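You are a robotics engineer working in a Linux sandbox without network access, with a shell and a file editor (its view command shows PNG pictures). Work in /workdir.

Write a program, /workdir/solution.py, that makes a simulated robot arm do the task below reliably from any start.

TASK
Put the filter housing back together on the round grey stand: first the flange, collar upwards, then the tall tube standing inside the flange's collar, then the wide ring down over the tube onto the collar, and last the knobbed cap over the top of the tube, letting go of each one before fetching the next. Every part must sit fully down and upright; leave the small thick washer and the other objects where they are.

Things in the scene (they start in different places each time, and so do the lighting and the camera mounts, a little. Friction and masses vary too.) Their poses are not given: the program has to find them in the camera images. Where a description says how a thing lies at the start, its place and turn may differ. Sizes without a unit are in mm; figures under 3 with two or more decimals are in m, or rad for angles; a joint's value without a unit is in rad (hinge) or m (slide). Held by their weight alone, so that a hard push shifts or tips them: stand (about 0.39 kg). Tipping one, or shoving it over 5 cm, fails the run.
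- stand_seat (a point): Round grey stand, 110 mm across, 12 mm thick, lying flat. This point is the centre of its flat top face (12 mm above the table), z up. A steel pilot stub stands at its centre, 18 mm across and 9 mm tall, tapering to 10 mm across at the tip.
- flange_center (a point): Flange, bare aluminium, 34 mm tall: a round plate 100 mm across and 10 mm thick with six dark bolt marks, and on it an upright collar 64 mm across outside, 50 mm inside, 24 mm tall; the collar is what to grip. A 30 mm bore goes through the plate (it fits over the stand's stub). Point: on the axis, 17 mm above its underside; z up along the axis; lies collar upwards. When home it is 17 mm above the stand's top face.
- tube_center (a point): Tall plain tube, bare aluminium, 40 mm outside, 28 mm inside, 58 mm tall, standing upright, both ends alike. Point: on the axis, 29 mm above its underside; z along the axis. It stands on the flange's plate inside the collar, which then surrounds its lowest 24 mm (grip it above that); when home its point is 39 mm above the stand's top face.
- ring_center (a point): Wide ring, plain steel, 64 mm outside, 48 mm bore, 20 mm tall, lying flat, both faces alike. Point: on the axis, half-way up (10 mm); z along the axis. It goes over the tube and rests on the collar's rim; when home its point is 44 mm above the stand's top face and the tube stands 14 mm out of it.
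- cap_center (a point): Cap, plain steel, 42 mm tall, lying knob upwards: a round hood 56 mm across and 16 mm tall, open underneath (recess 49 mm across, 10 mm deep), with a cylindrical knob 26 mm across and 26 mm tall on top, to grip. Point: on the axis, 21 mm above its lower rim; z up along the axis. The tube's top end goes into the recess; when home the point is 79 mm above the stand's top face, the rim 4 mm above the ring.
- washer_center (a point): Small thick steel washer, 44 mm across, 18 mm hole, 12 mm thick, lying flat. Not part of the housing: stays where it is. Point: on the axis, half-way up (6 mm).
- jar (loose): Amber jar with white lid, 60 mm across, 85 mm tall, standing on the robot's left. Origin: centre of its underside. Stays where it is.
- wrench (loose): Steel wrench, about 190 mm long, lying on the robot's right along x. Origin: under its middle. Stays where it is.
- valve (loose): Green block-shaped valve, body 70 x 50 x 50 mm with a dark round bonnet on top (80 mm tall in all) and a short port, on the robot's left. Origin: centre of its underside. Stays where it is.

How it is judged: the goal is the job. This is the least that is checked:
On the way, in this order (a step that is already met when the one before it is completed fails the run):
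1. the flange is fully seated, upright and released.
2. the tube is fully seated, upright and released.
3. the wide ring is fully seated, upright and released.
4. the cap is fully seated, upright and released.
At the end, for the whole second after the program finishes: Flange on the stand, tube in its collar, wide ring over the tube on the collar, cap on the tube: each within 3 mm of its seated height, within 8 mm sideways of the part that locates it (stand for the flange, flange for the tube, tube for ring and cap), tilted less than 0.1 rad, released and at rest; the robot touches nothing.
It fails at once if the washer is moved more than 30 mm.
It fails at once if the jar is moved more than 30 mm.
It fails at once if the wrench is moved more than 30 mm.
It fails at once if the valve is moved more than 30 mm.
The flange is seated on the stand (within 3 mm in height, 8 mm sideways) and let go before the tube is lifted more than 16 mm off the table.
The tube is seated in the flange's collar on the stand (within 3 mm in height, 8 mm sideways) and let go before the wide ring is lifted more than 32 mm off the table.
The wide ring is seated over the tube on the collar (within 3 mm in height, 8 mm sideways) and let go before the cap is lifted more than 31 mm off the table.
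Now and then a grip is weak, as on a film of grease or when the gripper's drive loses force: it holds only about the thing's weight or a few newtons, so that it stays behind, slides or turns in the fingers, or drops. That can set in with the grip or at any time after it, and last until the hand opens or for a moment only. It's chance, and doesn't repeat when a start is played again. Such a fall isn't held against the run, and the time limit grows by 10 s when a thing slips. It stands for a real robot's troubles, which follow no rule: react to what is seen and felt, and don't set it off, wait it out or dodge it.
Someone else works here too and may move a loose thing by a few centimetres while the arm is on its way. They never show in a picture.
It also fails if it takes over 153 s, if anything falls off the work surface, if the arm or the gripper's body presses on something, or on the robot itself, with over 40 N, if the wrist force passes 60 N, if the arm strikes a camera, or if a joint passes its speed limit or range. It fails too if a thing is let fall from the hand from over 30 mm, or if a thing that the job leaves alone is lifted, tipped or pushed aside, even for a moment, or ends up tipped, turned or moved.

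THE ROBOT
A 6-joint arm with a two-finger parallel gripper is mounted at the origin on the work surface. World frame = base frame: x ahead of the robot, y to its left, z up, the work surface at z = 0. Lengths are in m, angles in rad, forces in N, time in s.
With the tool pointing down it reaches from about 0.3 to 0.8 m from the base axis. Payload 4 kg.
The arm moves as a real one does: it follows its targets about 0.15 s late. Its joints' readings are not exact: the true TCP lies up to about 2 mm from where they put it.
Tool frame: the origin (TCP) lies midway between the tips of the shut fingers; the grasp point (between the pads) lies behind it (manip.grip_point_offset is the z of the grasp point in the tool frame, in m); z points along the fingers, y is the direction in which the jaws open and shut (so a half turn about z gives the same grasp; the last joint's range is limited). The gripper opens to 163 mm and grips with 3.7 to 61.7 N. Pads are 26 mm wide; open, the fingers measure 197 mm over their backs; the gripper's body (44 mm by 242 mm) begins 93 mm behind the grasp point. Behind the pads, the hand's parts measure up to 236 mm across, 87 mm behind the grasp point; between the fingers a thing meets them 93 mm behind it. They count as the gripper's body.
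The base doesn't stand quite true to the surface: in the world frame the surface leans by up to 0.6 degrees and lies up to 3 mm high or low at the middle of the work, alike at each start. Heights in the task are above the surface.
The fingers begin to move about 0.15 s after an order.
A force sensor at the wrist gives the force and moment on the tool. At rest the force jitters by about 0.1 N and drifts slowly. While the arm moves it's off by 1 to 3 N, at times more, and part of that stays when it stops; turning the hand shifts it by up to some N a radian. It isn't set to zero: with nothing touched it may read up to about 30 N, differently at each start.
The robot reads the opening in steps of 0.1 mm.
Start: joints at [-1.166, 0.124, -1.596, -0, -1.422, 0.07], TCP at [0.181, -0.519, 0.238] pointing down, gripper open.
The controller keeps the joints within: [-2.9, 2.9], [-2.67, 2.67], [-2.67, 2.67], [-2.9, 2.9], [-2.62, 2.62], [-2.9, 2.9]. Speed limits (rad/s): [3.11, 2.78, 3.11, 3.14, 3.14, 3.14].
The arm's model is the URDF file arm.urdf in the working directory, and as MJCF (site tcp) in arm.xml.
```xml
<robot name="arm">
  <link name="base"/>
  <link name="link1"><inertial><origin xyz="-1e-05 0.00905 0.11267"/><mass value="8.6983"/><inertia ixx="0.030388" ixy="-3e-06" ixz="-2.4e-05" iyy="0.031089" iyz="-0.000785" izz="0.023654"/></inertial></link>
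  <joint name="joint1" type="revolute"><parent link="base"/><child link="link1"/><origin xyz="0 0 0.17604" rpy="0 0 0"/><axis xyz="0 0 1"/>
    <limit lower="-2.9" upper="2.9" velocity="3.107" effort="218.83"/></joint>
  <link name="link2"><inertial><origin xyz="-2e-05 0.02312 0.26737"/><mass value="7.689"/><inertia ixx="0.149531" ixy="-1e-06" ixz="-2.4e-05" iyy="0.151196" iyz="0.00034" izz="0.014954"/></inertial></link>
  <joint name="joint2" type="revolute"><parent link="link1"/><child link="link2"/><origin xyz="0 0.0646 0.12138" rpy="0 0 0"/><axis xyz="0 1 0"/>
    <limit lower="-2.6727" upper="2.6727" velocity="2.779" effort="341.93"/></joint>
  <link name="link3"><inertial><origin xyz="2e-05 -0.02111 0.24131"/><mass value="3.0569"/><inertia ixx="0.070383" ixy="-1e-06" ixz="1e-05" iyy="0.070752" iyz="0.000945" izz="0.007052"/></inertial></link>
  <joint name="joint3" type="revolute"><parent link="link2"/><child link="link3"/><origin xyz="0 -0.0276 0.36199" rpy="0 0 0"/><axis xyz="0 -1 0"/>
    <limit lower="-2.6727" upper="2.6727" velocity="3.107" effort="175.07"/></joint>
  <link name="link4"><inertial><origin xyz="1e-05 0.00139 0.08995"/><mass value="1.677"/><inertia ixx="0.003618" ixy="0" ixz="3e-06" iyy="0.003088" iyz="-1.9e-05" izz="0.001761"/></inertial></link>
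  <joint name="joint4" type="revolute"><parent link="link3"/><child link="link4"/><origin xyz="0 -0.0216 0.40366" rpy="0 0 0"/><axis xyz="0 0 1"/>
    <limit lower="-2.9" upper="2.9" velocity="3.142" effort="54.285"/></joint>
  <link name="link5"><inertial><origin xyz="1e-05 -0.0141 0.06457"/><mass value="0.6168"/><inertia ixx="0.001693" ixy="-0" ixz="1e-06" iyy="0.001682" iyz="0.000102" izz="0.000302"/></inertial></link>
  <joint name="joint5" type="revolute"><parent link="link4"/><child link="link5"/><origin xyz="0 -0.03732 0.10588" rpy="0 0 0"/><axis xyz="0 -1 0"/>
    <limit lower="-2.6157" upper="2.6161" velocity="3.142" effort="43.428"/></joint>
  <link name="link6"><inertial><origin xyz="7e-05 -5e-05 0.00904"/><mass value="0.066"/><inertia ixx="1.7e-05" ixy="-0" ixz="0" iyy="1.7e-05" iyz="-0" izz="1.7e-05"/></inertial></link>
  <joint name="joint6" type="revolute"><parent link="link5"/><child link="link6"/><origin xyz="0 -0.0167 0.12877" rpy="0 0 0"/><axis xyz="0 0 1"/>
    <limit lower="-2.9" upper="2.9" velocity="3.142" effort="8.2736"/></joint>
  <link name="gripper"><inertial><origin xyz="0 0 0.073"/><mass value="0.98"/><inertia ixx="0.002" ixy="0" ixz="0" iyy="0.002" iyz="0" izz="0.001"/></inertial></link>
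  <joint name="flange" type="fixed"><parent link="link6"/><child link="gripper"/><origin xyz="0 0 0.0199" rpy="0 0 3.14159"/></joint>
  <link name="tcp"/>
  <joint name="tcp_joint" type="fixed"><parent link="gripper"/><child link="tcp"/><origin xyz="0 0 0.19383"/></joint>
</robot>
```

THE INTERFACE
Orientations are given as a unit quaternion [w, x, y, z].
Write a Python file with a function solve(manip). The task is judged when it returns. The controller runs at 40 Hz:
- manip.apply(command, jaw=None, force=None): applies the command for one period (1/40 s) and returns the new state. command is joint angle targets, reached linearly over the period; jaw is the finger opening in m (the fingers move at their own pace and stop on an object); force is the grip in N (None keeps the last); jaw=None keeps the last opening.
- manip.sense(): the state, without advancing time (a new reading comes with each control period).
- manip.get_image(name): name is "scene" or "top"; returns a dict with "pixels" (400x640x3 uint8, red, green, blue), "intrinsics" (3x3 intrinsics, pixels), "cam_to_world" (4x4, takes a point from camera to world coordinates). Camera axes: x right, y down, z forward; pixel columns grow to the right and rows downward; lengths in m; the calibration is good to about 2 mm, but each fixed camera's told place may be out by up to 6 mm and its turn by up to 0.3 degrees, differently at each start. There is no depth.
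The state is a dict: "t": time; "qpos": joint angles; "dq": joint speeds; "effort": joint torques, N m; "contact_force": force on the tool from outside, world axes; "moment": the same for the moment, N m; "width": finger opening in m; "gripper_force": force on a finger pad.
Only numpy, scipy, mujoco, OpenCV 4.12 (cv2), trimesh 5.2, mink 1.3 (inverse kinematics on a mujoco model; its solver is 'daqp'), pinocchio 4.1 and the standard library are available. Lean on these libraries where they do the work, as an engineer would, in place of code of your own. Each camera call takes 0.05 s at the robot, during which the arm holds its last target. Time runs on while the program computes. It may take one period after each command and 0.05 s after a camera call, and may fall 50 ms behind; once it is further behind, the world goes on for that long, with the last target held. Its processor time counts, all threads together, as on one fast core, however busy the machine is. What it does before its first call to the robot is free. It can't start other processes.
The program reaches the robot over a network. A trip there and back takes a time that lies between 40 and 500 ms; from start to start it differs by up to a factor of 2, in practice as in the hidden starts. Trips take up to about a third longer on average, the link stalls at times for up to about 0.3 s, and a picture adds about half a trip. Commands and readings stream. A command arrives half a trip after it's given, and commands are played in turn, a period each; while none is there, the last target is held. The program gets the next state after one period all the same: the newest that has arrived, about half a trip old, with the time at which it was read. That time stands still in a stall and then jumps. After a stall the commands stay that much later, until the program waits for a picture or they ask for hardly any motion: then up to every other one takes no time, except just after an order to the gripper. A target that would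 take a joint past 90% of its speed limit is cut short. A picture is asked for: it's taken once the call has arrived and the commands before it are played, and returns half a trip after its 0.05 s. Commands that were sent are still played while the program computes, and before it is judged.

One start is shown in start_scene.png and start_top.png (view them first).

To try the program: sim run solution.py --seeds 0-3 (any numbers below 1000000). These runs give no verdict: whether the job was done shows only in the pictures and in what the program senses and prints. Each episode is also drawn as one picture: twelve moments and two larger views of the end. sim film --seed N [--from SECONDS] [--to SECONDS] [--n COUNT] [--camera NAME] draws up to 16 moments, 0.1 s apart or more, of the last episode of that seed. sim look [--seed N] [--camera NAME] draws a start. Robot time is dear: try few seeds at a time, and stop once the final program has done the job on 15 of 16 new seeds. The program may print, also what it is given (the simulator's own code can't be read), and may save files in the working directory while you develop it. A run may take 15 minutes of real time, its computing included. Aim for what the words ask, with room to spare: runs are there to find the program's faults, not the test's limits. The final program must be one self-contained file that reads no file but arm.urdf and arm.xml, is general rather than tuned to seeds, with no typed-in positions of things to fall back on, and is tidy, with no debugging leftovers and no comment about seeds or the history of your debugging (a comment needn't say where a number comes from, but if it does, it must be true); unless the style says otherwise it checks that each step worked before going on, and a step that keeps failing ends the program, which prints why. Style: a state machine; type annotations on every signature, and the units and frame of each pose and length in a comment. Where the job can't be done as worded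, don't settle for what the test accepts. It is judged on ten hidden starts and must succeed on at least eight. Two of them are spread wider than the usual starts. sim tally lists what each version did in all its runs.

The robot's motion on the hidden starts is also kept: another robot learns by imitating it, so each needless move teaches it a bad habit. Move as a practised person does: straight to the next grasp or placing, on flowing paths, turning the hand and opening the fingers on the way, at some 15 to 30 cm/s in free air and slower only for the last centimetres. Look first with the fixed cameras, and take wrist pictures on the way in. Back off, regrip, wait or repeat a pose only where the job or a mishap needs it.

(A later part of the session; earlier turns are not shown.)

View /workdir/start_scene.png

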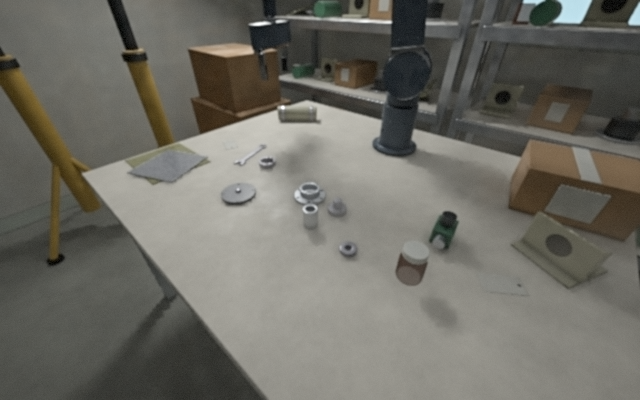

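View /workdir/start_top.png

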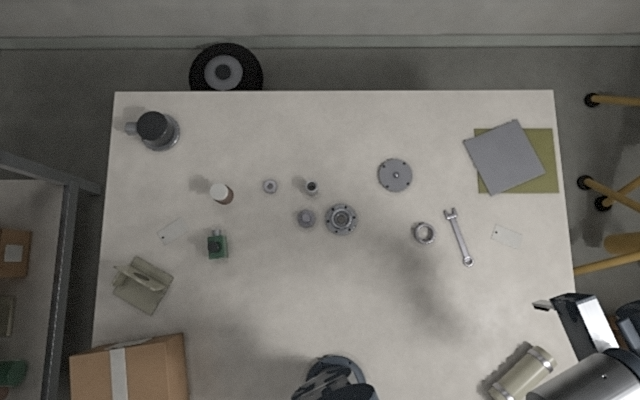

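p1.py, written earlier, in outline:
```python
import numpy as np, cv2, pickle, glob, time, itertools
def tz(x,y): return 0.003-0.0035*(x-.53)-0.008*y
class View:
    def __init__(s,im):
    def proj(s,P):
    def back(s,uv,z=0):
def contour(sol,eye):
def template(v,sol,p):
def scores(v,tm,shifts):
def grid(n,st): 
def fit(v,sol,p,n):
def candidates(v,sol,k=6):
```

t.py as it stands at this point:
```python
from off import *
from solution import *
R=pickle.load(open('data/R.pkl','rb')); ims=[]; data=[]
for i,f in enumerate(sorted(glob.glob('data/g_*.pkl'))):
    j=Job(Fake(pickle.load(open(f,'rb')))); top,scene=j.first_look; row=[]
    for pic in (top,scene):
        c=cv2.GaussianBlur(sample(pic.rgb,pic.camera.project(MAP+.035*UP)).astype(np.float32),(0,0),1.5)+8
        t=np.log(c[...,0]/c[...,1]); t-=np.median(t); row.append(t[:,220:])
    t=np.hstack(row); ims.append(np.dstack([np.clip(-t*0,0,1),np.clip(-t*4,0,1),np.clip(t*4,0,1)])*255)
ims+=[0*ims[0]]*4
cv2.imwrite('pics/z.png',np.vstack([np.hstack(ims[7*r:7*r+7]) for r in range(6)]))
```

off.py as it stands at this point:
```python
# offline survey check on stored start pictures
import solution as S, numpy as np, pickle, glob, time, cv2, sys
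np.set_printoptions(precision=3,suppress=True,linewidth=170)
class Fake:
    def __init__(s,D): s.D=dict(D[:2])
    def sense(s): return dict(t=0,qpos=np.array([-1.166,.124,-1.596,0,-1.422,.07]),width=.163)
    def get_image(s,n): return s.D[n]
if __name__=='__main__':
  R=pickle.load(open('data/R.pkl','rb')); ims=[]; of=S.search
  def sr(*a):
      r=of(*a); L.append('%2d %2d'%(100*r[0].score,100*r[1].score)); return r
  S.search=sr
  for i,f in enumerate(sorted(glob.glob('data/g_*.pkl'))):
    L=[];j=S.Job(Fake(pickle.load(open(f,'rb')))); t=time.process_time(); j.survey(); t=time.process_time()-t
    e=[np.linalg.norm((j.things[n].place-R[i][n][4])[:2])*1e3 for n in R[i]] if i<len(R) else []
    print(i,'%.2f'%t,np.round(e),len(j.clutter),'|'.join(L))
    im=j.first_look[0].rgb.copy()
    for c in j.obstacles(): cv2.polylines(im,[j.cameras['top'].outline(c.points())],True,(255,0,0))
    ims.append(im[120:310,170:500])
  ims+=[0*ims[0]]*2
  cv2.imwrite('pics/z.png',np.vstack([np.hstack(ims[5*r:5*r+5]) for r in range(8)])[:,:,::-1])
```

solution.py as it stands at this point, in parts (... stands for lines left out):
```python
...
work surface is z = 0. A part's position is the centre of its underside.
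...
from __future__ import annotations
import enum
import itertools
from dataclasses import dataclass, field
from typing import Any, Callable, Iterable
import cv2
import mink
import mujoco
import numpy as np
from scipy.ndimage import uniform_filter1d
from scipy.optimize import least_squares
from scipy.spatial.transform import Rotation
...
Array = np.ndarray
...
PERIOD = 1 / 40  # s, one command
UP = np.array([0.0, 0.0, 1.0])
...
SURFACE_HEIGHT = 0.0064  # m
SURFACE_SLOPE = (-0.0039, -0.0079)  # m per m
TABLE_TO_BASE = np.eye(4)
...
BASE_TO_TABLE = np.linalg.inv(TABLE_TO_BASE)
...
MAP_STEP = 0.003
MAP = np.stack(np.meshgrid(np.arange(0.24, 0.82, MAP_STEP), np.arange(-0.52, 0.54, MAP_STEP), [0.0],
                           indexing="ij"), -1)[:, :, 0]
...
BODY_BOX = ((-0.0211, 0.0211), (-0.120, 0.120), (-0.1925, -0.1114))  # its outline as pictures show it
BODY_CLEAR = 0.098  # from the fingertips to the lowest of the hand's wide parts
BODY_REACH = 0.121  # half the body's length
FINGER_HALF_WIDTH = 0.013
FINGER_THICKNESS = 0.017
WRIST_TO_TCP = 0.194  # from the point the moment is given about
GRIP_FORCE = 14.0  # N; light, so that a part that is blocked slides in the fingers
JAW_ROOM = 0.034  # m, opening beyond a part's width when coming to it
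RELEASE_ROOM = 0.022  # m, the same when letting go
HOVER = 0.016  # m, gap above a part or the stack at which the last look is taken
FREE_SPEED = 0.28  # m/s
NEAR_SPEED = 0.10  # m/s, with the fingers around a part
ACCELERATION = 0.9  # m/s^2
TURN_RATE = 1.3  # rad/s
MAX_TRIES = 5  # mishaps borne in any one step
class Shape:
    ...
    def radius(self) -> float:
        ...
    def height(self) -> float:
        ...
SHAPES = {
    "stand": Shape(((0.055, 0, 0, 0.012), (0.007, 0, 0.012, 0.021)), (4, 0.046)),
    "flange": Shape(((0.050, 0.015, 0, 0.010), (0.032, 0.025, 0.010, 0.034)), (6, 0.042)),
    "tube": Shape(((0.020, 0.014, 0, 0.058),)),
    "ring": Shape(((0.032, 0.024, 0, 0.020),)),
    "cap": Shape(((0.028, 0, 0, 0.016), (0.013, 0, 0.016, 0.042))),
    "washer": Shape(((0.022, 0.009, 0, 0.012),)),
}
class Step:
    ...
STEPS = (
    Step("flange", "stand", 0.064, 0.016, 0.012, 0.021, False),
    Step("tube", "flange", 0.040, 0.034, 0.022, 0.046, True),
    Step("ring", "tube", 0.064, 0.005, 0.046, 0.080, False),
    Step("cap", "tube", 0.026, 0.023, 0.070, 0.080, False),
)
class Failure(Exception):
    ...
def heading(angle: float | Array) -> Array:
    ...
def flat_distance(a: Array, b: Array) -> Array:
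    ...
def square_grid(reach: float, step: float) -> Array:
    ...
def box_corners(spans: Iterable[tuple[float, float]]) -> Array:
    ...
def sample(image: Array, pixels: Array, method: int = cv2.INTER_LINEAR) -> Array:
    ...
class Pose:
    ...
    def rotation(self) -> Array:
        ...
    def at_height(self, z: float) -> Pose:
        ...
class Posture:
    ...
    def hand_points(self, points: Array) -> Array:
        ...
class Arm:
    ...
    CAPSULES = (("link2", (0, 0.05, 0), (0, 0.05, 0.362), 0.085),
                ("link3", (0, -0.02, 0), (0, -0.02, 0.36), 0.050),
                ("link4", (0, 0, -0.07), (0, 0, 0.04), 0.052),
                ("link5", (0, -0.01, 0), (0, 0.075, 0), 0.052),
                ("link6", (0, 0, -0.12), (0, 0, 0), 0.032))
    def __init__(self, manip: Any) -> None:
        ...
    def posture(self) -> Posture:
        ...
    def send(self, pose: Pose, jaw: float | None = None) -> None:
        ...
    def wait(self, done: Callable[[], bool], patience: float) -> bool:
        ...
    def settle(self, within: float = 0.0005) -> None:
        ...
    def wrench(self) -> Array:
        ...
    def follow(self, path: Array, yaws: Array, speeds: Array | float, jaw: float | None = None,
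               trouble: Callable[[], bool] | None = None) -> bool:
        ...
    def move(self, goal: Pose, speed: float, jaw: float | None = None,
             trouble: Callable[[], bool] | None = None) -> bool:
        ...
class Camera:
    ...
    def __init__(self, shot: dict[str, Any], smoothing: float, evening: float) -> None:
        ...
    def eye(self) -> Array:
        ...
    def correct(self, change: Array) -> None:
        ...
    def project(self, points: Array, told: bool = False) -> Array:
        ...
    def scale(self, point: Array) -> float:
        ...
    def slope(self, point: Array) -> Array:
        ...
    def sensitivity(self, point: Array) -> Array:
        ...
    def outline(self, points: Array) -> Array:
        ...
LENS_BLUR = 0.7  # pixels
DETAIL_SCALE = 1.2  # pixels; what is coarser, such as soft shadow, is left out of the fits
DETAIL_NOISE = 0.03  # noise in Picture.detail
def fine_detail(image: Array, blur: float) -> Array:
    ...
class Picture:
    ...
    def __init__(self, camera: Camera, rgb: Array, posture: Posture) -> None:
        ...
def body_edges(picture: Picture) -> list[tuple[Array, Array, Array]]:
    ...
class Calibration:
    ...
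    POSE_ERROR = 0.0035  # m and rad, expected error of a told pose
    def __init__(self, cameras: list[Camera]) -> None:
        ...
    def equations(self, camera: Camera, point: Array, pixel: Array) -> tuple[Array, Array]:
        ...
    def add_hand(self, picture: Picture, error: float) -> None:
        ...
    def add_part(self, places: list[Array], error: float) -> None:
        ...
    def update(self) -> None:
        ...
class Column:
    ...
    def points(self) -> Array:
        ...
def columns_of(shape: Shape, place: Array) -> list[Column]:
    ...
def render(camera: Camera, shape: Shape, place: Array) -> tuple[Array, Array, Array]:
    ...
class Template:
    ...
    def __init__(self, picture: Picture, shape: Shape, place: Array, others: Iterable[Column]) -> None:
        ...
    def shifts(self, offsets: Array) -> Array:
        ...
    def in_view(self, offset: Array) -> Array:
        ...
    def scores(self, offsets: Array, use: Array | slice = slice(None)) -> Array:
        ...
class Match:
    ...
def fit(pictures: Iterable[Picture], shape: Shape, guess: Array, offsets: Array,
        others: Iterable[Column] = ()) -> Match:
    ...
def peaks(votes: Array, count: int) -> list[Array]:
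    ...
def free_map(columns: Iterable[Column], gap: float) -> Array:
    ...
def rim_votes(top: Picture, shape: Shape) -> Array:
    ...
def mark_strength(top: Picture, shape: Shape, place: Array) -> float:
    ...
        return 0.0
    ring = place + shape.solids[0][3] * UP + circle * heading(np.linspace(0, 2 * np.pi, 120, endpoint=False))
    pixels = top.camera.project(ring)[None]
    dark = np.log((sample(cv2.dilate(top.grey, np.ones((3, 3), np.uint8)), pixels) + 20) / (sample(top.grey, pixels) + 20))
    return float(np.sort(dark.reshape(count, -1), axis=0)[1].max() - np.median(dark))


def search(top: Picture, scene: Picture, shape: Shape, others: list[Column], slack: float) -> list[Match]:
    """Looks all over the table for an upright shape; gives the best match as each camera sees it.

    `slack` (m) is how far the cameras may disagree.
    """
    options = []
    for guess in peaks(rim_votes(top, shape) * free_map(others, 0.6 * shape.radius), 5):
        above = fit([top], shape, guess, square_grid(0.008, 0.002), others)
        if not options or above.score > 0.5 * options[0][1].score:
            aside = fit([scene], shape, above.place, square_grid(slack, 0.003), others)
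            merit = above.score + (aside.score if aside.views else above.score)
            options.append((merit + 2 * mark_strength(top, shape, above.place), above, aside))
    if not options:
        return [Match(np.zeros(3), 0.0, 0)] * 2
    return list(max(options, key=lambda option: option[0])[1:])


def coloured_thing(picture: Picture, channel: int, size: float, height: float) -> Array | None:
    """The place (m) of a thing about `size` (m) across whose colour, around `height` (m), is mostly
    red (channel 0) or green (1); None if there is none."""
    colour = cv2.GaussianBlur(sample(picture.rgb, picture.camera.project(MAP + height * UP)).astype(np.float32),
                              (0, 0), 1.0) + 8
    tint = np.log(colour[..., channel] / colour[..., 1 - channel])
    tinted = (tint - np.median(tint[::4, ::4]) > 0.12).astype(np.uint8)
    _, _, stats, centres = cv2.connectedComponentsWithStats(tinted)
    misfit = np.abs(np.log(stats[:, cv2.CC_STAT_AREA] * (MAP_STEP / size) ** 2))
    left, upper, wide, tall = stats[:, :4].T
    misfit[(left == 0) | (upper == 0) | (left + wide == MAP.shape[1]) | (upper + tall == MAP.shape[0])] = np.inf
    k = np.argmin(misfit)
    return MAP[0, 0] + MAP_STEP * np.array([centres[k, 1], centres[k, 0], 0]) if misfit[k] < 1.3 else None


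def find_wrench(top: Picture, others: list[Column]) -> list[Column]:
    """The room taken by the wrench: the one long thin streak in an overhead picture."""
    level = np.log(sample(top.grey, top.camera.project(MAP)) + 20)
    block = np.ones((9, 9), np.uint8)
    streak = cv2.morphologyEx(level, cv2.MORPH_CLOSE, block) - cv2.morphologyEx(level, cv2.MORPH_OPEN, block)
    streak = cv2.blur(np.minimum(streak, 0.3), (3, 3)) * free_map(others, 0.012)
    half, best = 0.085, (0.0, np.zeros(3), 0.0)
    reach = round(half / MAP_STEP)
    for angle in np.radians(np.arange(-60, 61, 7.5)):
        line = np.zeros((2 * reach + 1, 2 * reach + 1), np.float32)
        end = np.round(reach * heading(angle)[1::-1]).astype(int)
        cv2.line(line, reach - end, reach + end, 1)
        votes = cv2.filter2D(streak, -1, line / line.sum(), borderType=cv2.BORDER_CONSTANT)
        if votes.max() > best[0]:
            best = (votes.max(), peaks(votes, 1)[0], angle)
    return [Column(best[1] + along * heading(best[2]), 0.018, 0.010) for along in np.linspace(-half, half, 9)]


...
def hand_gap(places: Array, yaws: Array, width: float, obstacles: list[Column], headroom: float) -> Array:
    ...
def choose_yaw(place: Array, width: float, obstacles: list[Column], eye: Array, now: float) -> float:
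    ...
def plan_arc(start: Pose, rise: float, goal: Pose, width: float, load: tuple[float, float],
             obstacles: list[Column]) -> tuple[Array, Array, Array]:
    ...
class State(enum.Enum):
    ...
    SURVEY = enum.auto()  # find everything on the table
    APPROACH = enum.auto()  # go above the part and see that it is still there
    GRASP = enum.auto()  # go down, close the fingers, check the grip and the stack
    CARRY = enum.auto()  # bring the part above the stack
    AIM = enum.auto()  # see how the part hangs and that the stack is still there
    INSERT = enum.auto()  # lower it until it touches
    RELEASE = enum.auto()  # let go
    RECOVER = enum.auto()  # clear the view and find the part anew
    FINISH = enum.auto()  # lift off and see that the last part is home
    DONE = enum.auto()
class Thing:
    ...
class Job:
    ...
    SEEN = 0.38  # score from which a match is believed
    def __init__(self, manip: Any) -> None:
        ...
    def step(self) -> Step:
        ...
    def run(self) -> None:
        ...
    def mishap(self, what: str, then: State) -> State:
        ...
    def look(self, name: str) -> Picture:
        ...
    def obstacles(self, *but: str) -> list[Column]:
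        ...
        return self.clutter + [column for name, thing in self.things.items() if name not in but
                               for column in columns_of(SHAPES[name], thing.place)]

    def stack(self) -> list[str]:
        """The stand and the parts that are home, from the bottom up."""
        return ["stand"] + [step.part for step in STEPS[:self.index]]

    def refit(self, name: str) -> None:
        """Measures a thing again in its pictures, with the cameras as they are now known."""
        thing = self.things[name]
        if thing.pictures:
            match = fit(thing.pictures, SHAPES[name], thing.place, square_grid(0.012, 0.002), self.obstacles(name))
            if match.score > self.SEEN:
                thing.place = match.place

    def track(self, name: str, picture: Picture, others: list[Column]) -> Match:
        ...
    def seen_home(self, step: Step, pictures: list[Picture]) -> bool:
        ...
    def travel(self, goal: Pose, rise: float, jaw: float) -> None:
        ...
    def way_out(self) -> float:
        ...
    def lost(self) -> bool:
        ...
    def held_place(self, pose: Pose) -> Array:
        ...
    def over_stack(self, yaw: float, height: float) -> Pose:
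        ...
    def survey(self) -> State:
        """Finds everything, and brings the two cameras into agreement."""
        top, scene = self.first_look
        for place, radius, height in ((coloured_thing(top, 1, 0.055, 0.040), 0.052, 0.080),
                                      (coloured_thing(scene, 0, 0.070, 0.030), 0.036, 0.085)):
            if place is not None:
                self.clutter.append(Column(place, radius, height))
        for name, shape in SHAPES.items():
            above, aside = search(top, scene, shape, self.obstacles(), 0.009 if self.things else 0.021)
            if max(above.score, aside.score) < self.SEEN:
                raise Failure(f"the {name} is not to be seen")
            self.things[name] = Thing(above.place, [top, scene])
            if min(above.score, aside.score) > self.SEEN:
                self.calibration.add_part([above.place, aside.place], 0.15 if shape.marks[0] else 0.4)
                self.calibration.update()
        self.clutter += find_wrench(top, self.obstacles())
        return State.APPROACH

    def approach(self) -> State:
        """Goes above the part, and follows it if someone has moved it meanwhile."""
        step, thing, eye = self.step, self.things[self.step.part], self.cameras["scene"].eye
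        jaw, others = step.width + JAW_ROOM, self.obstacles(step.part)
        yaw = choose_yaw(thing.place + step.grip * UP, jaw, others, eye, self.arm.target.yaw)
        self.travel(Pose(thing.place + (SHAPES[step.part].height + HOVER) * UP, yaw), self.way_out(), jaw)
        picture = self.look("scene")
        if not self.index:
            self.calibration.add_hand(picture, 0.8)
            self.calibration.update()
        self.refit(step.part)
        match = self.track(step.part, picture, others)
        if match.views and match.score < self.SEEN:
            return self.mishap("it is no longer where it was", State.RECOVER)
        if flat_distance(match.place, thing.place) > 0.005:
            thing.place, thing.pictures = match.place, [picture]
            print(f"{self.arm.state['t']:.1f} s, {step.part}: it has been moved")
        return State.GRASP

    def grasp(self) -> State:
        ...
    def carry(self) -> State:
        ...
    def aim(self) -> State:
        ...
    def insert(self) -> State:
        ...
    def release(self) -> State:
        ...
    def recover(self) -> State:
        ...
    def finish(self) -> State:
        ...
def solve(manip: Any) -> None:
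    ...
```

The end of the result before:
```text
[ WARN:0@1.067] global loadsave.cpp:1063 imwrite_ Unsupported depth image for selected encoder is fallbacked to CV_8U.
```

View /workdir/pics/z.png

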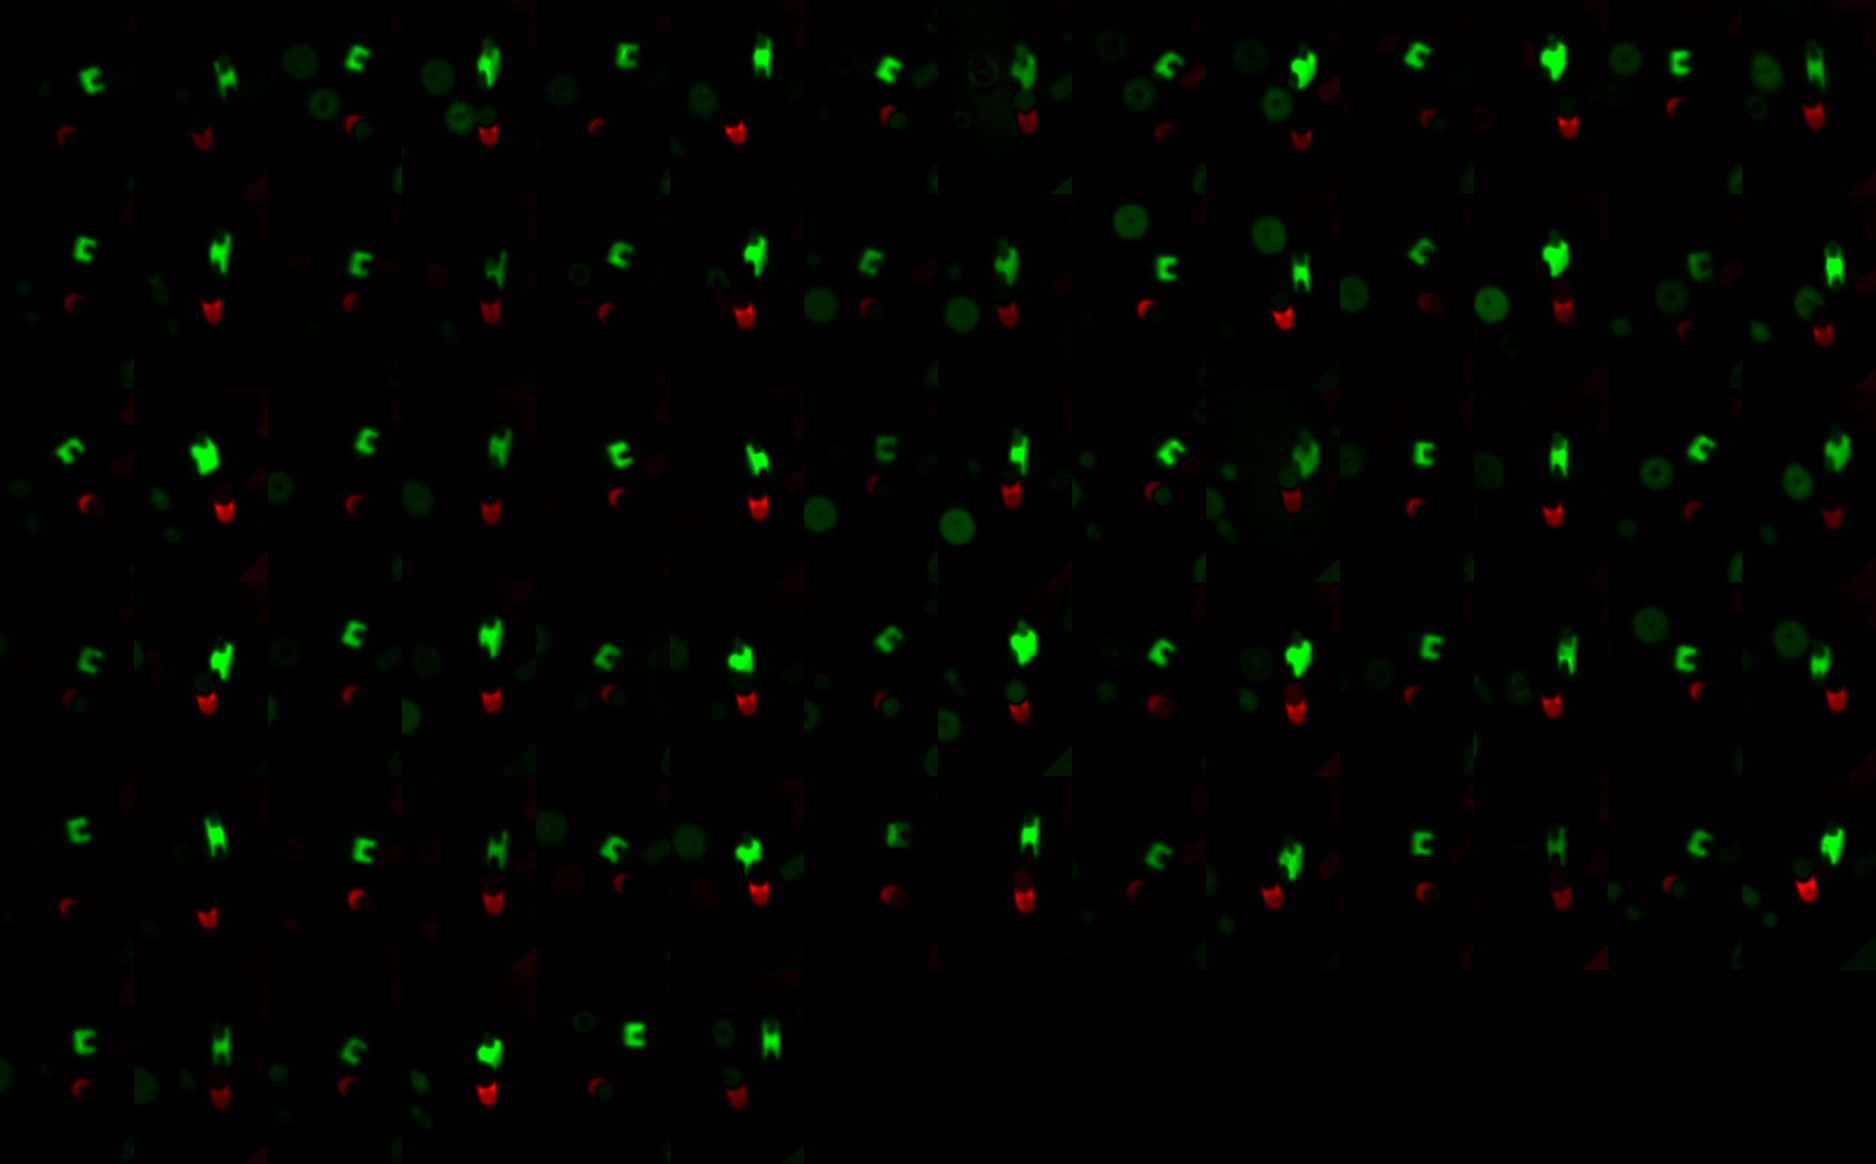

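```bash
cd /workdir; python - <<'E'
s=open('solution.py').read()
i=s.index("def coloured_thing"); j=s.index("def find_wrench")
s=s[:i]+'''def tint_map(picture: Picture, channel: int, height: float) -> Array:
    """A map, at a height (m) on the robot's left, of how far one colour channel exceeds the others."""
    rgb = sample(picture.rgb, picture.camera.project(MAP + height * UP)).astype(np.float32)
    colour = np.log(cv2.GaussianBlur(rgb, (0, 0), 1.5) + 8)
    colour -= np.median(colour[::4, ::4], axis=(0, 1))
    excess = colour[..., channel] - np.delete(colour, channel, axis=2).max(2)
    return np.maximum(excess, 0) * (MAP[..., 1] > 0)


def find_jar_and_valve(top: Picture, scene: Picture) -> list[Column]:
    """The room taken by the amber jar and by the green valve with its port."""
    jar, valve = (peaks(np.prod([cv2.GaussianBlur(tint_map(picture, channel, height), (0, 0), 7)
                                 for picture in (top, scene)], axis=0), 1)
                  for channel, height in ((0, 0.030), (1, 0.040)))
    if not jar or not valve:
        raise Failure("the jar or the valve is not to be seen")
    jar = fit([top], Shape(((0.030, 0, 0, 0.085),)), jar[0], square_grid(0.020, 0.002))
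    return [Column(jar.place, 0.033, 0.085), Column(valve[0], 0.052, 0.080)]


'''+s[j:]
i=s.index("        for place, radius, height in ((col"); j=s.index("        for name, shape in SHAPES.items():\n            above")
s=s[:i]+"        self.clutter = find_jar_and_valve(top, scene)\n"+s[j:]
open('solution.py','w').write(s)
E
cat > t.py <<'E'
from off import *
from solution import *
import p1,copy
R=pickle.load(open('data/R.pkl','rb')); data=[]
for i,f in enumerate(sorted(glob.glob('data/g_*.pkl'))):
    D=pickle.load(open(f,'rb')); j=Job(Fake(D)); j.survey(); top,scene=j.first_look; j.clutter=j.clutter[:2]
    c2=copy.copy(top.camera); c2.evening=60; c2.smoothing=.5; t2=Picture(c2,top.rgb,top.posture)
    c3=copy.copy(top.camera); c3.evening=0; c3.smoothing=.7; t3=Picture(c3,top.rgb,top.posture)
    vs=[p1.View(D[c][1]) for c in (0,1)]
    for v,p in zip(vs,(top,scene)): v.T=p.camera.pose
    others=j.obstacles('tube','ring','cap','washer')
    for n in ('tube','ring','cap','washer'):
        sh=SHAPES[n]; V=rim_votes(top,sh)*free_map(others,.6*sh.radius)
        for k,g in enumerate(peaks(V,8)):
            a=fit([top],sh,g,square_grid(.008,.002),others); b=fit([scene],sh,a.place,square_grid(.006,.003),others)
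            a2=fit([t2],sh,g,square_grid(.008,.002),others);a3=fit([t3],sh,g,square_grid(.008,.002),others); jt=fit([top,scene],sh,g,square_grid(.008,.002),others)
            ij=np.round((g-MAP[0,0])/MAP_STEP).astype(int); vt=V[ij[0],ij[1]]/sum(2*np.pi*r/MAP_STEP for s in sh.solids for r in s[:2])
            e=[p1.fit(v,p1.SH[n],jt.place,0)[1] for v in vs]
            d={m:flat_distance(c[4],jt.place) for m,c in R[i].items()}; m=min(d,key=d.get)
            data.append((i,n,m if d[m]<.025 else '-',k,jt.place,np.array([a.score,b.score,a2.score,a3.score,jt.score,vt,*e])))
pickle.dump(data,open('data/feat.pkl','wb'))
E
cat > t2.py <<'E'
import pickle,numpy as np
np.set_printoptions(precision=2,suppress=True,linewidth=170)
D=pickle.load(open('data/feat.pkl','rb'))
def marg(w):
    out={}
    for n,gone in (('tube',[]),('ring',['tube']),('cap',['tube','ring']),('washer',['tube','ring','cap'])):
        M=[]
        for i in range(38):
            L=[d for d in D if d[0]==i and d[1]==n and d[2] not in gone]
            M.append(max([d[5]@w for d in L if d[2]==n],default=-9)-max(d[5]@w for d in L if d[2]!=n))
        out[n]=(np.sort(M)[:3]/np.std(M)).round(1),np.sort(M)[:1].round(2)
    print(w,*[f'{n} {a} {b}' for n,(a,b) in out.items()])
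print('rank',{n:max(min(d[3] for d in D if d[0]==i and d[1]==n==d[2]) for i in range(38)) for n in('tube','ring','cap','washer')})
for w in np.eye(8): marg(w)
for w in ([1,1,0,0,0,0,0,0],[0,0,0,0,2,1,0,0],[0,0,0,0,2,.5,0,0],[1,1,0,0,0,1,0,0],[0,1,1,0,0,0,0,0],[0,1,1,0,0,1,0,0],[0,0,0,0,2,0,1,1],[0,0,0,0,2,1,0,1],[0,0,0,0,2,1,0,2]): marg(np.array(w,float))
E
export OPENBLAS_NUM_THREADS=1; python t.py; python t2.py
```

```text
rank {'tube': 2, 'ring': 2, 'cap': 5, 'washer': 2}
[1. 0. 0. 0. 0. 0. 0. 0.] tube [1.6 2.  2.1] [0.1] ring [-1.  -0.8 -0.5] [-0.17] cap [-0.   0.6  0.9] [-0.] washer [-0.3  0.8  0.8] [-0.03]
[0. 1. 0. 0. 0. 0. 0. 0.] tube [1.  1.4 1.5] [0.1] ring [-0.6 -0.6 -0.2] [-0.07] cap [0.8 1.2 1.2] [0.08] washer [0.  0.1 1.1] [0.]
[0. 0. 1. 0. 0. 0. 0. 0.] tube [-1.5 -1.  -1. ] [-0.09] ring [-1.4 -1.3 -1.2] [-0.17] cap [0.  0.3 0.3] [0.] washer [0.5 0.8 1.3] [0.05]
[0. 0. 0. 1. 0. 0. 0. 0.] tube [0.8 1.  1.1] [0.05] ring [-1.  -0.9 -0.9] [-0.16] cap [-0.6 -0.3 -0.2] [-0.07] washer [-0.4  0.1  0.6] [-0.05]
[0. 0. 0. 0. 1. 0. 0. 0.] tube [3.5 3.5 3.7] [0.2] ring [1.  1.3 1.4] [0.08] cap [1.7 1.9 2.2] [0.12] washer [2.5 2.5 2.6] [0.2]
[0. 0. 0. 0. 0. 1. 0. 0.] tube [-2.  -1.  -0.5] [-0.12] ring [-1.5 -1.4 -0.6] [-0.13] cap [-2.4 -1.8 -1.7] [-0.28] washer [1.1 1.5 1.7] [0.08]
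[0. 0. 0. 0. 0. 0. 1. 0.] tube [-1.3 -0.2  0.2] [-0.09] ring [-1.1 -1.  -0.2] [-0.09] cap [-1.9 -1.4 -1.3] [-0.23] washer [1.5 1.6 1.6] [0.12]
[0. 0. 0. 0. 0. 0. 0. 1.] tube [1.4 2.  2.1] [0.15] ring [-0.   0.4  0.5] [-0.] cap [-0.2  0.4  1.4] [-0.01] washer [0.3 0.8 0.9] [0.02]
[1. 1. 0. 0. 0. 0. 0. 0.] tube [2.5 2.6 3.3] [0.31] ring [-0.5  0.1  0.8] [-0.1] cap [1.8 1.9 1.9] [0.26] washer [1.9 2.  2. ] [0.31]
[0. 0. 0. 0. 2. 1. 0. 0.] tube [2.6 3.1 3.4] [0.39] ring [0.6 0.8 0.9] [0.13] cap [0.6 0.7 1.3] [0.13] washer [2.8 3.1 3.2] [0.58]
[0.  0.  0.  0.  2.  0.5 0.  0. ] tube [3.1 3.4 3.6] [0.4] ring [0.9 1.  1.1] [0.17] cap [1.2 1.4 1.5] [0.21] washer [2.8 2.9 3. ] [0.51]
[1. 1. 0. 0. 0. 1. 0. 0.] tube [1.8 2.7 2.9] [0.29] ring [-0.1  0.5  0.6] [-0.02] cap [0.6 0.7 1.1] [0.13] washer [2.3 2.4 2.4] [0.49]
[0. 1. 1. 0. 0. 0. 0. 0.] tube [0.5 1.1 1.5] [0.07] ring [-1.4 -0.   0.3] [-0.22] cap [1.4 1.6 1.9] [0.2] washer [1.9 1.9 2.4] [0.29]
[0. 1. 1. 0. 0. 1. 0. 0.] tube [0.3 1.4 1.6] [0.05] ring [-0.7 -0.2  0.4] [-0.14] cap [0.3 0.7 0.7] [0.07] washer [2.3 2.4 2.6] [0.47]
[0. 0. 0. 0. 2. 0. 1. 1.] tube [3.  3.4 3.6] [0.66] ring [1.6 1.8 1.9] [0.38] cap [1.3 1.9 2.2] [0.3] washer [3.2 3.5 3.6] [0.74]
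[0. 0. 0. 0. 2. 1. 0. 1.] tube [3.  3.7 3.8] [0.65] ring [1.4 1.5 1.6] [0.36] cap [1.3 1.5 1.8] [0.3] washer [3.1 3.3 3.3] [0.75]
[0. 0. 0. 0. 2. 1. 0. 2.] tube [3.1 3.6 4. ] [0.92] ring [1.5 1.6 1.7] [0.48] cap [1.6 1.7 1.9] [0.48] washer [2.7 2.8 3.1] [0.81]
```

```bash
cd /workdir; python - <<'E'
s=open('solution.py').read()
i=s.index("def search("); j=s.index("def tint_map")
s=s[:i]+'''def likely_places(top: Picture, shape: Shape, others: list[Column], count: int) -> list[Array]:
    """Places (m) on the table, clear of the others, where an upright shape may stand."""
    return peaks(rim_votes(top, shape) * free_map(others, 0.6 * shape.radius), count)


def find_marked(top: Picture, shape: Shape, others: list[Column]) -> Match:
    """Finds the stand or the flange on the table, in an overhead picture."""
    matches = [fit([top], shape, guess, square_grid(0.006, 0.002), others)
               for guess in likely_places(top, shape, others, 4)]
    return max(matches, key=lambda match: match.score + 2 * mark_strength(top, shape, match.place))


def find_together(top: Picture, scene: Picture, shapes: list[Shape], others: list[Column]) -> list[Match]:
    """Finds upright shapes on the table, sharing out the likely places so that they fit best overall."""
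    sites: list[Array] = []
    for shape in shapes:
        for place in likely_places(top, shape, others, 6):
            if all(flat_distance(place, site) > 0.012 for site in sites):
                sites.append(place)
    table = []
    for shape in shapes:
        votes = rim_votes(top, shape) * free_map(others, 0.6 * shape.radius)
        table.append(votes)
    return table


'''+s[j:]
i=s.index("def find_together"); j=s.index("def tint_map")
s=s[:i]+'''def find_together(top: Picture, scene: Picture, shapes: list[Shape], others: list[Column]) -> list[Match]:
    """Finds upright shapes on the table: the best fits overall that do not overlap one another."""
    options = [[fit([top, scene], shape, guess, square_grid(0.008, 0.002), others)
                for guess in likely_places(top, shape, others, 7)] for shape in shapes]
    options = [sorted(matches, key=lambda match: -match.score)[:4] for matches in options]
    choices = sorted(itertools.product(*options), key=lambda choice: -sum(match.score for match in choice))
    for choice in choices:
        if all(flat_distance(a.place, b.place) > 0.8 * (shape_a.radius + shape_b.radius)
               for (a, shape_a), (b, shape_b) in itertools.combinations(zip(choice, shapes), 2)):
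            return list(choice)
    raise Failure("the parts cannot be told apart")


'''+s[j:]
i=s.index("        for name, shape in SHAPES.items():\n            above"); j=s.index("        self.clutter += find_wrench")
s=s[:i]+'''        for name in ("stand", "flange"):
            above = find_marked(top, SHAPES[name], self.obstacles())
            self.add_thing(name, above, 0.027 if name == "stand" else 0.012, 0.15)
        names = ["tube", "ring", "cap", "washer"]
        for name, match in zip(names, find_together(top, scene, [SHAPES[name] for name in names], self.obstacles())):
            self.add_thing(name, match, 0.002, 0.4)
'''+s[j:]
s=s.replace('''    def refit(self''','''    def add_thing(self, name: str, match: Match, slack: float, error: float) -> None:
        """Takes in a thing from the first look, and uses it to bring the cameras into agreement.

        They may disagree by `slack` (m) so far, and each places it to within `error` (pixels).
        """
        if match.score < self.SEEN:
            raise Failure(f"the {name} is not to be seen")
        above, aside = (fit([picture], SHAPES[name], match.place, square_grid(reach, 0.002), self.obstacles())
                        for picture, reach in zip(self.first_look, (0.0, slack)))
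        self.things[name] = Thing(match.place, list(self.first_look))
        if min(above.score, aside.score) > self.SEEN:
            self.calibration.add_part([above.place, aside.place], error)
            before = self.cameras["top"].pose
            self.calibration.update()
            self.follow_correction(before)

    def refit(self''',1)
# carry stored places along with the overhead camera's correction
s=s.replace('''            before = self.cameras["top"].pose
            self.calibration.update()
            self.follow_correction(before)
''','''            self.recalibrate()

    def recalibrate(self) -> None:
        """Corrects the cameras, and with them the places of the things that were only seen."""
        top = self.cameras["top"]
        seen = [thing for thing in self.things.values() if thing.pictures]
        pixels = [top.project(thing.place) for thing in seen]
        self.calibration.update()
        for thing, pixel in zip(seen, pixels):
            slide = np.linalg.solve(top.slope(thing.place)[:, :2], pixel - top.project(thing.place))
            thing.place = thing.place + [*slide, 0]
''')
s=s.replace("            self.calibration.update()\n        self.refit","            self.recalibrate()\n        self.refit").replace("        self.calibration.update()\n        self.refit","        self.recalibrate()\n        self.refit")
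s=s.replace("thing.place, square_grid(0.012, 0.002), self.obstacles(name))","thing.place, square_grid(0.004, 0.002), self.obstacles(name))")
open('solution.py','w').write(s)
s=open('off.py').read()
s=s.replace("of=S.search","of=S.Job.add_thing").replace("r=of(*a); L.append('%2d %2d'%(100*r[0].score,100*r[1].score)); return r","of(*a); L.append('%2d'%(100*a[2].score))").replace("S.search=sr","S.Job.add_thing=sr")
open('off.py','w').write(s)
E
export OPENBLAS_NUM_THREADS=1; python off.py
cat > devtail.py <<'E'

# ======== development wrapper
import pickle as _pk, time as _tm, traceback as _tb
np.set_printoptions(precision=1,suppress=True,linewidth=200)
_LOG=dict(cmd=[],pics=[],ev=[]); _J=[]
class _M:
    def __init__(s,m): s.m=m
    def sense(s): return s.m.sense()
    def apply(s,q,jaw=None,force=None):
        q,jaw,force=_hook(q,jaw,force)
        st=s.m.apply(q,jaw=jaw,force=force); _LOG['cmd'].append((np.array(q),jaw,st)); return st
    def get_image(s,n):
        im=s.m.get_image(n); _LOG['pics'].append((n,im,s.m.sense(),_J[0][1] if _J else '')); return im
def _hook(q,jaw,force): return q,jaw,force
def _wrap(n):
    f=getattr(Job,n)
    def g(self):
        _J[:]=[(self,n+' '+self.step.part)]
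        _LOG['ev'].append((n,self.step.part,self.arm.state['t'],len(_LOG['cmd']),{k:v.place.copy() for k,v in self.things.items()},[c.pose.copy() for c in self.cameras.values()],self.held.copy(),list(self.clutter and [(c.base,c.radius,c.top) for c in self.clutter])))
        r=f(self)
        if n=='insert': print('  %.1f %s insert end: off seat %.1f mm, held'%(self.arm.state['t'],self.step.part,1e3*(self.held_place(self.arm.target)[2]-self.step.seat)),self.held*1e3,r.name)
        return r
    setattr(Job,n,g)
for _s in State:
    if hasattr(Job,_s.name.lower()): _wrap(_s.name.lower())
_solve=solve
def solve(manip):
    try: _solve(_M(manip))
    except Exception: print(_tb.format_exc())
    _LOG['pics']+=[(n,manip.get_image(n),manip.sense(),'end') for n in('top','scene')]
    tag='%08d'%(abs(_LOG['pics'][0][1]['cam_to_world'][0,3])*1e8); print('log',tag)
    _pk.dump(_LOG,open('/workdir/data/r_%s.pkl'%tag,'wb'))
E
cat > dev.sh <<'E'
#!/bin/sh
cat solution.py devtail.py $2 > dev.py; sim run dev.py --seeds $1 | sed 's/(forces smoothed.*limit)//' | grep -v "printed:\|drawn, pic"
E
chmod +x dev.sh; ./dev.sh 0-3
```

View /workdir/pics/z.png

```text
0 0.68 [6. 7. 6. 5. 7. 8.] 11 49|75|61|56|60|66
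1 0.72 [6. 7. 7. 6. 7. 7.] 11 54|71|68|57|61|63
2 0.68 [5. 7. 8. 6. 6. 8.] 11 47|73|65|54|72|65
3 0.67 [5. 1. 4. 5. 5. 5.] 11 61|68|68|57|74|72
4 0.70 [3. 2. 4. 8. 4. 4.] 11 64|74|60|40|51|53
5 0.69 [3. 3. 3. 3. 6. 4.] 11 43|78|71|70|64|68
6 0.67 [2. 2. 3. 4. 1. 1.] 11 67|72|75|68|75|83
7 0.69 [2. 2. 2. 5. 3. 5.] 11 59|72|69|64|70|73
8 0.69 [4. 4. 4. 5. 6. 4.] 11 57|71|74|56|64|72
9 0.72 [7. 6. 7. 9. 6. 6.] 11 56|74|59|54|63|67
10 0.67 [ 4.  4.  3. 10.  5.  4.] 11 49|78|60|42|64|62
11 0.67 [4. 3. 4. 3. 6. 4.] 11 61|69|72|62|61|78
12 0.68 [3. 2. 2. 8. 4. 3.] 11 62|82|72|54|64|85
13 0.67 [5. 6. 6. 9. 6. 6.] 11 50|81|66|57|60|71
14 0.64 [2. 1. 1. 1. 3. 3.] 11 48|70|67|79|55|72
15 0.62 [4. 4. 3. 6. 5. 3.] 11 62|71|65|60|69|66
16 0.63 [5. 5. 6. 4. 4. 7.] 11 60|72|70|66|56|79
17 0.65 [ 9.  9.  9. 12. 10. 13.] 11 58|72|64|63|67|60
18 0.68 [1. 1. 1. 3. 1. 3.] 11 68|73|72|51|69|55
19 0.64 [1. 1. 1. 1. 1. 4.] 11 56|76|65|63|57|77
20 0.68 [5. 4. 3. 4. 5. 5.] 11 60|78|70|60|76|62
21 0.70 [5. 7. 7. 2. 8. 7.] 11 50|75|65|57|76|70
22 0.70 [6. 6. 7. 9. 5. 8.] 11 62|74|71|63|62|83
23 0.70 [5. 4. 5. 5. 6. 6.] 11 60|72|58|56|60|64
24 0.69 [2. 4. 4. 2. 1. 1.] 11 56|78|68|69|57|71
25 0.67 [4. 4. 7. 5. 4. 9.] 11 49|72|65|62|62|72
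26 0.69 [10.  8.  9. 11.  8. 11.] 11 62|68|72|53|71|74
27 0.68 [3. 1. 2. 2. 3. 1.] 11 52|78|71|51|61|68
28 0.69 [ 8.  8.  9. 10. 12.  8.] 11 64|77|65|52|50|67
29 0.69 [4. 4. 5. 6. 3. 4.] 11 60|73|76|69|61|78
30 0.72 [7. 6. 6. 6. 5. 5.] 11 60|79|72|63|65|63
31 0.69 [4. 5. 5. 1. 5. 7.] 11 57|72|61|59|68|79
32 0.69 [3. 3. 3. 4. 3. 4.] 11 47|73|66|63|69|74
33 0.70 [1. 0. 0. 4. 1. 0.] 11 49|77|70|65|69|65
34 0.66 [4. 3. 4. 5. 4. 5.] 11 62|70|61|69|61|66
35 0.69 [3. 3. 2. 6. 6. 3.] 11 51|72|63|43|50|55
36 0.71 [4. 5. 5. 8. 2. 2.] 11 61|72|71|59|61|59
37 0.68 [3. 4. 4. 8. 5. 5.] 11 66|77|68|50|78|66
seed 0: ran (23.17 s, 0.88 s of it while the program computed)
  peaks : {'wrist_N': 9.06, 'joint_speed': 0.41}
      9.1 flange insert end: off seat -0.3 mm, held [ 2.1  0.  16. ] RELEASE
      16.2 tube insert end: off seat -0.7 mm, held [ 0.9  0.  34. ] RELEASE
    Stopped: blocked 0.03240469096994366 [ 0.   1.5  6.1  0.2  0.1 -0. ]
    log 37791715
seed 1: ran (27.67 s, 0.96 s of it while the program computed)
  peaks : {'wrist_N': 10.8, 'joint_speed': 0.28}
      9.3 flange insert end: off seat -0.3 mm, held [-3.1  0.  16. ] RELEASE
      17.9 tube insert end: off seat -0.6 mm, held [-0.9  0.  34. ] RELEASE
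    Stopped: blocked 0.03275071865693766 [ 0.9  1.7  5.5  0.2  0.  -0. ]
    log 36052855
seed 2: ran (8.05 s, 0.72 s of it while the program computed)
  peaks : {'wrist_N': 3.54, 'joint_speed': 0.24}; upsets: ['flange was moved 19 mm at 3.7 s']
    4.5 s, flange: it has been moved
    6.4 s, flange: it slipped out of the fingers
    Stopped: recover
    log 37198699
seed 3: ran (14.21 s, 0.7 s of it while the program computed)
  peaks : {'wrist_N': 15.56, 'joint_speed': 0.29}; upsets: ['flange was moved 25 mm at 2.8 s']
    4.0 s, flange: it has been moved
      8.7 flange insert end: off seat -1.1 mm, held [ 2.3  0.  16. ] RELEASE
    12.5 s, tube: it slipped out of the fingers
    Stopped: recover
    log 38502195
4 run
```

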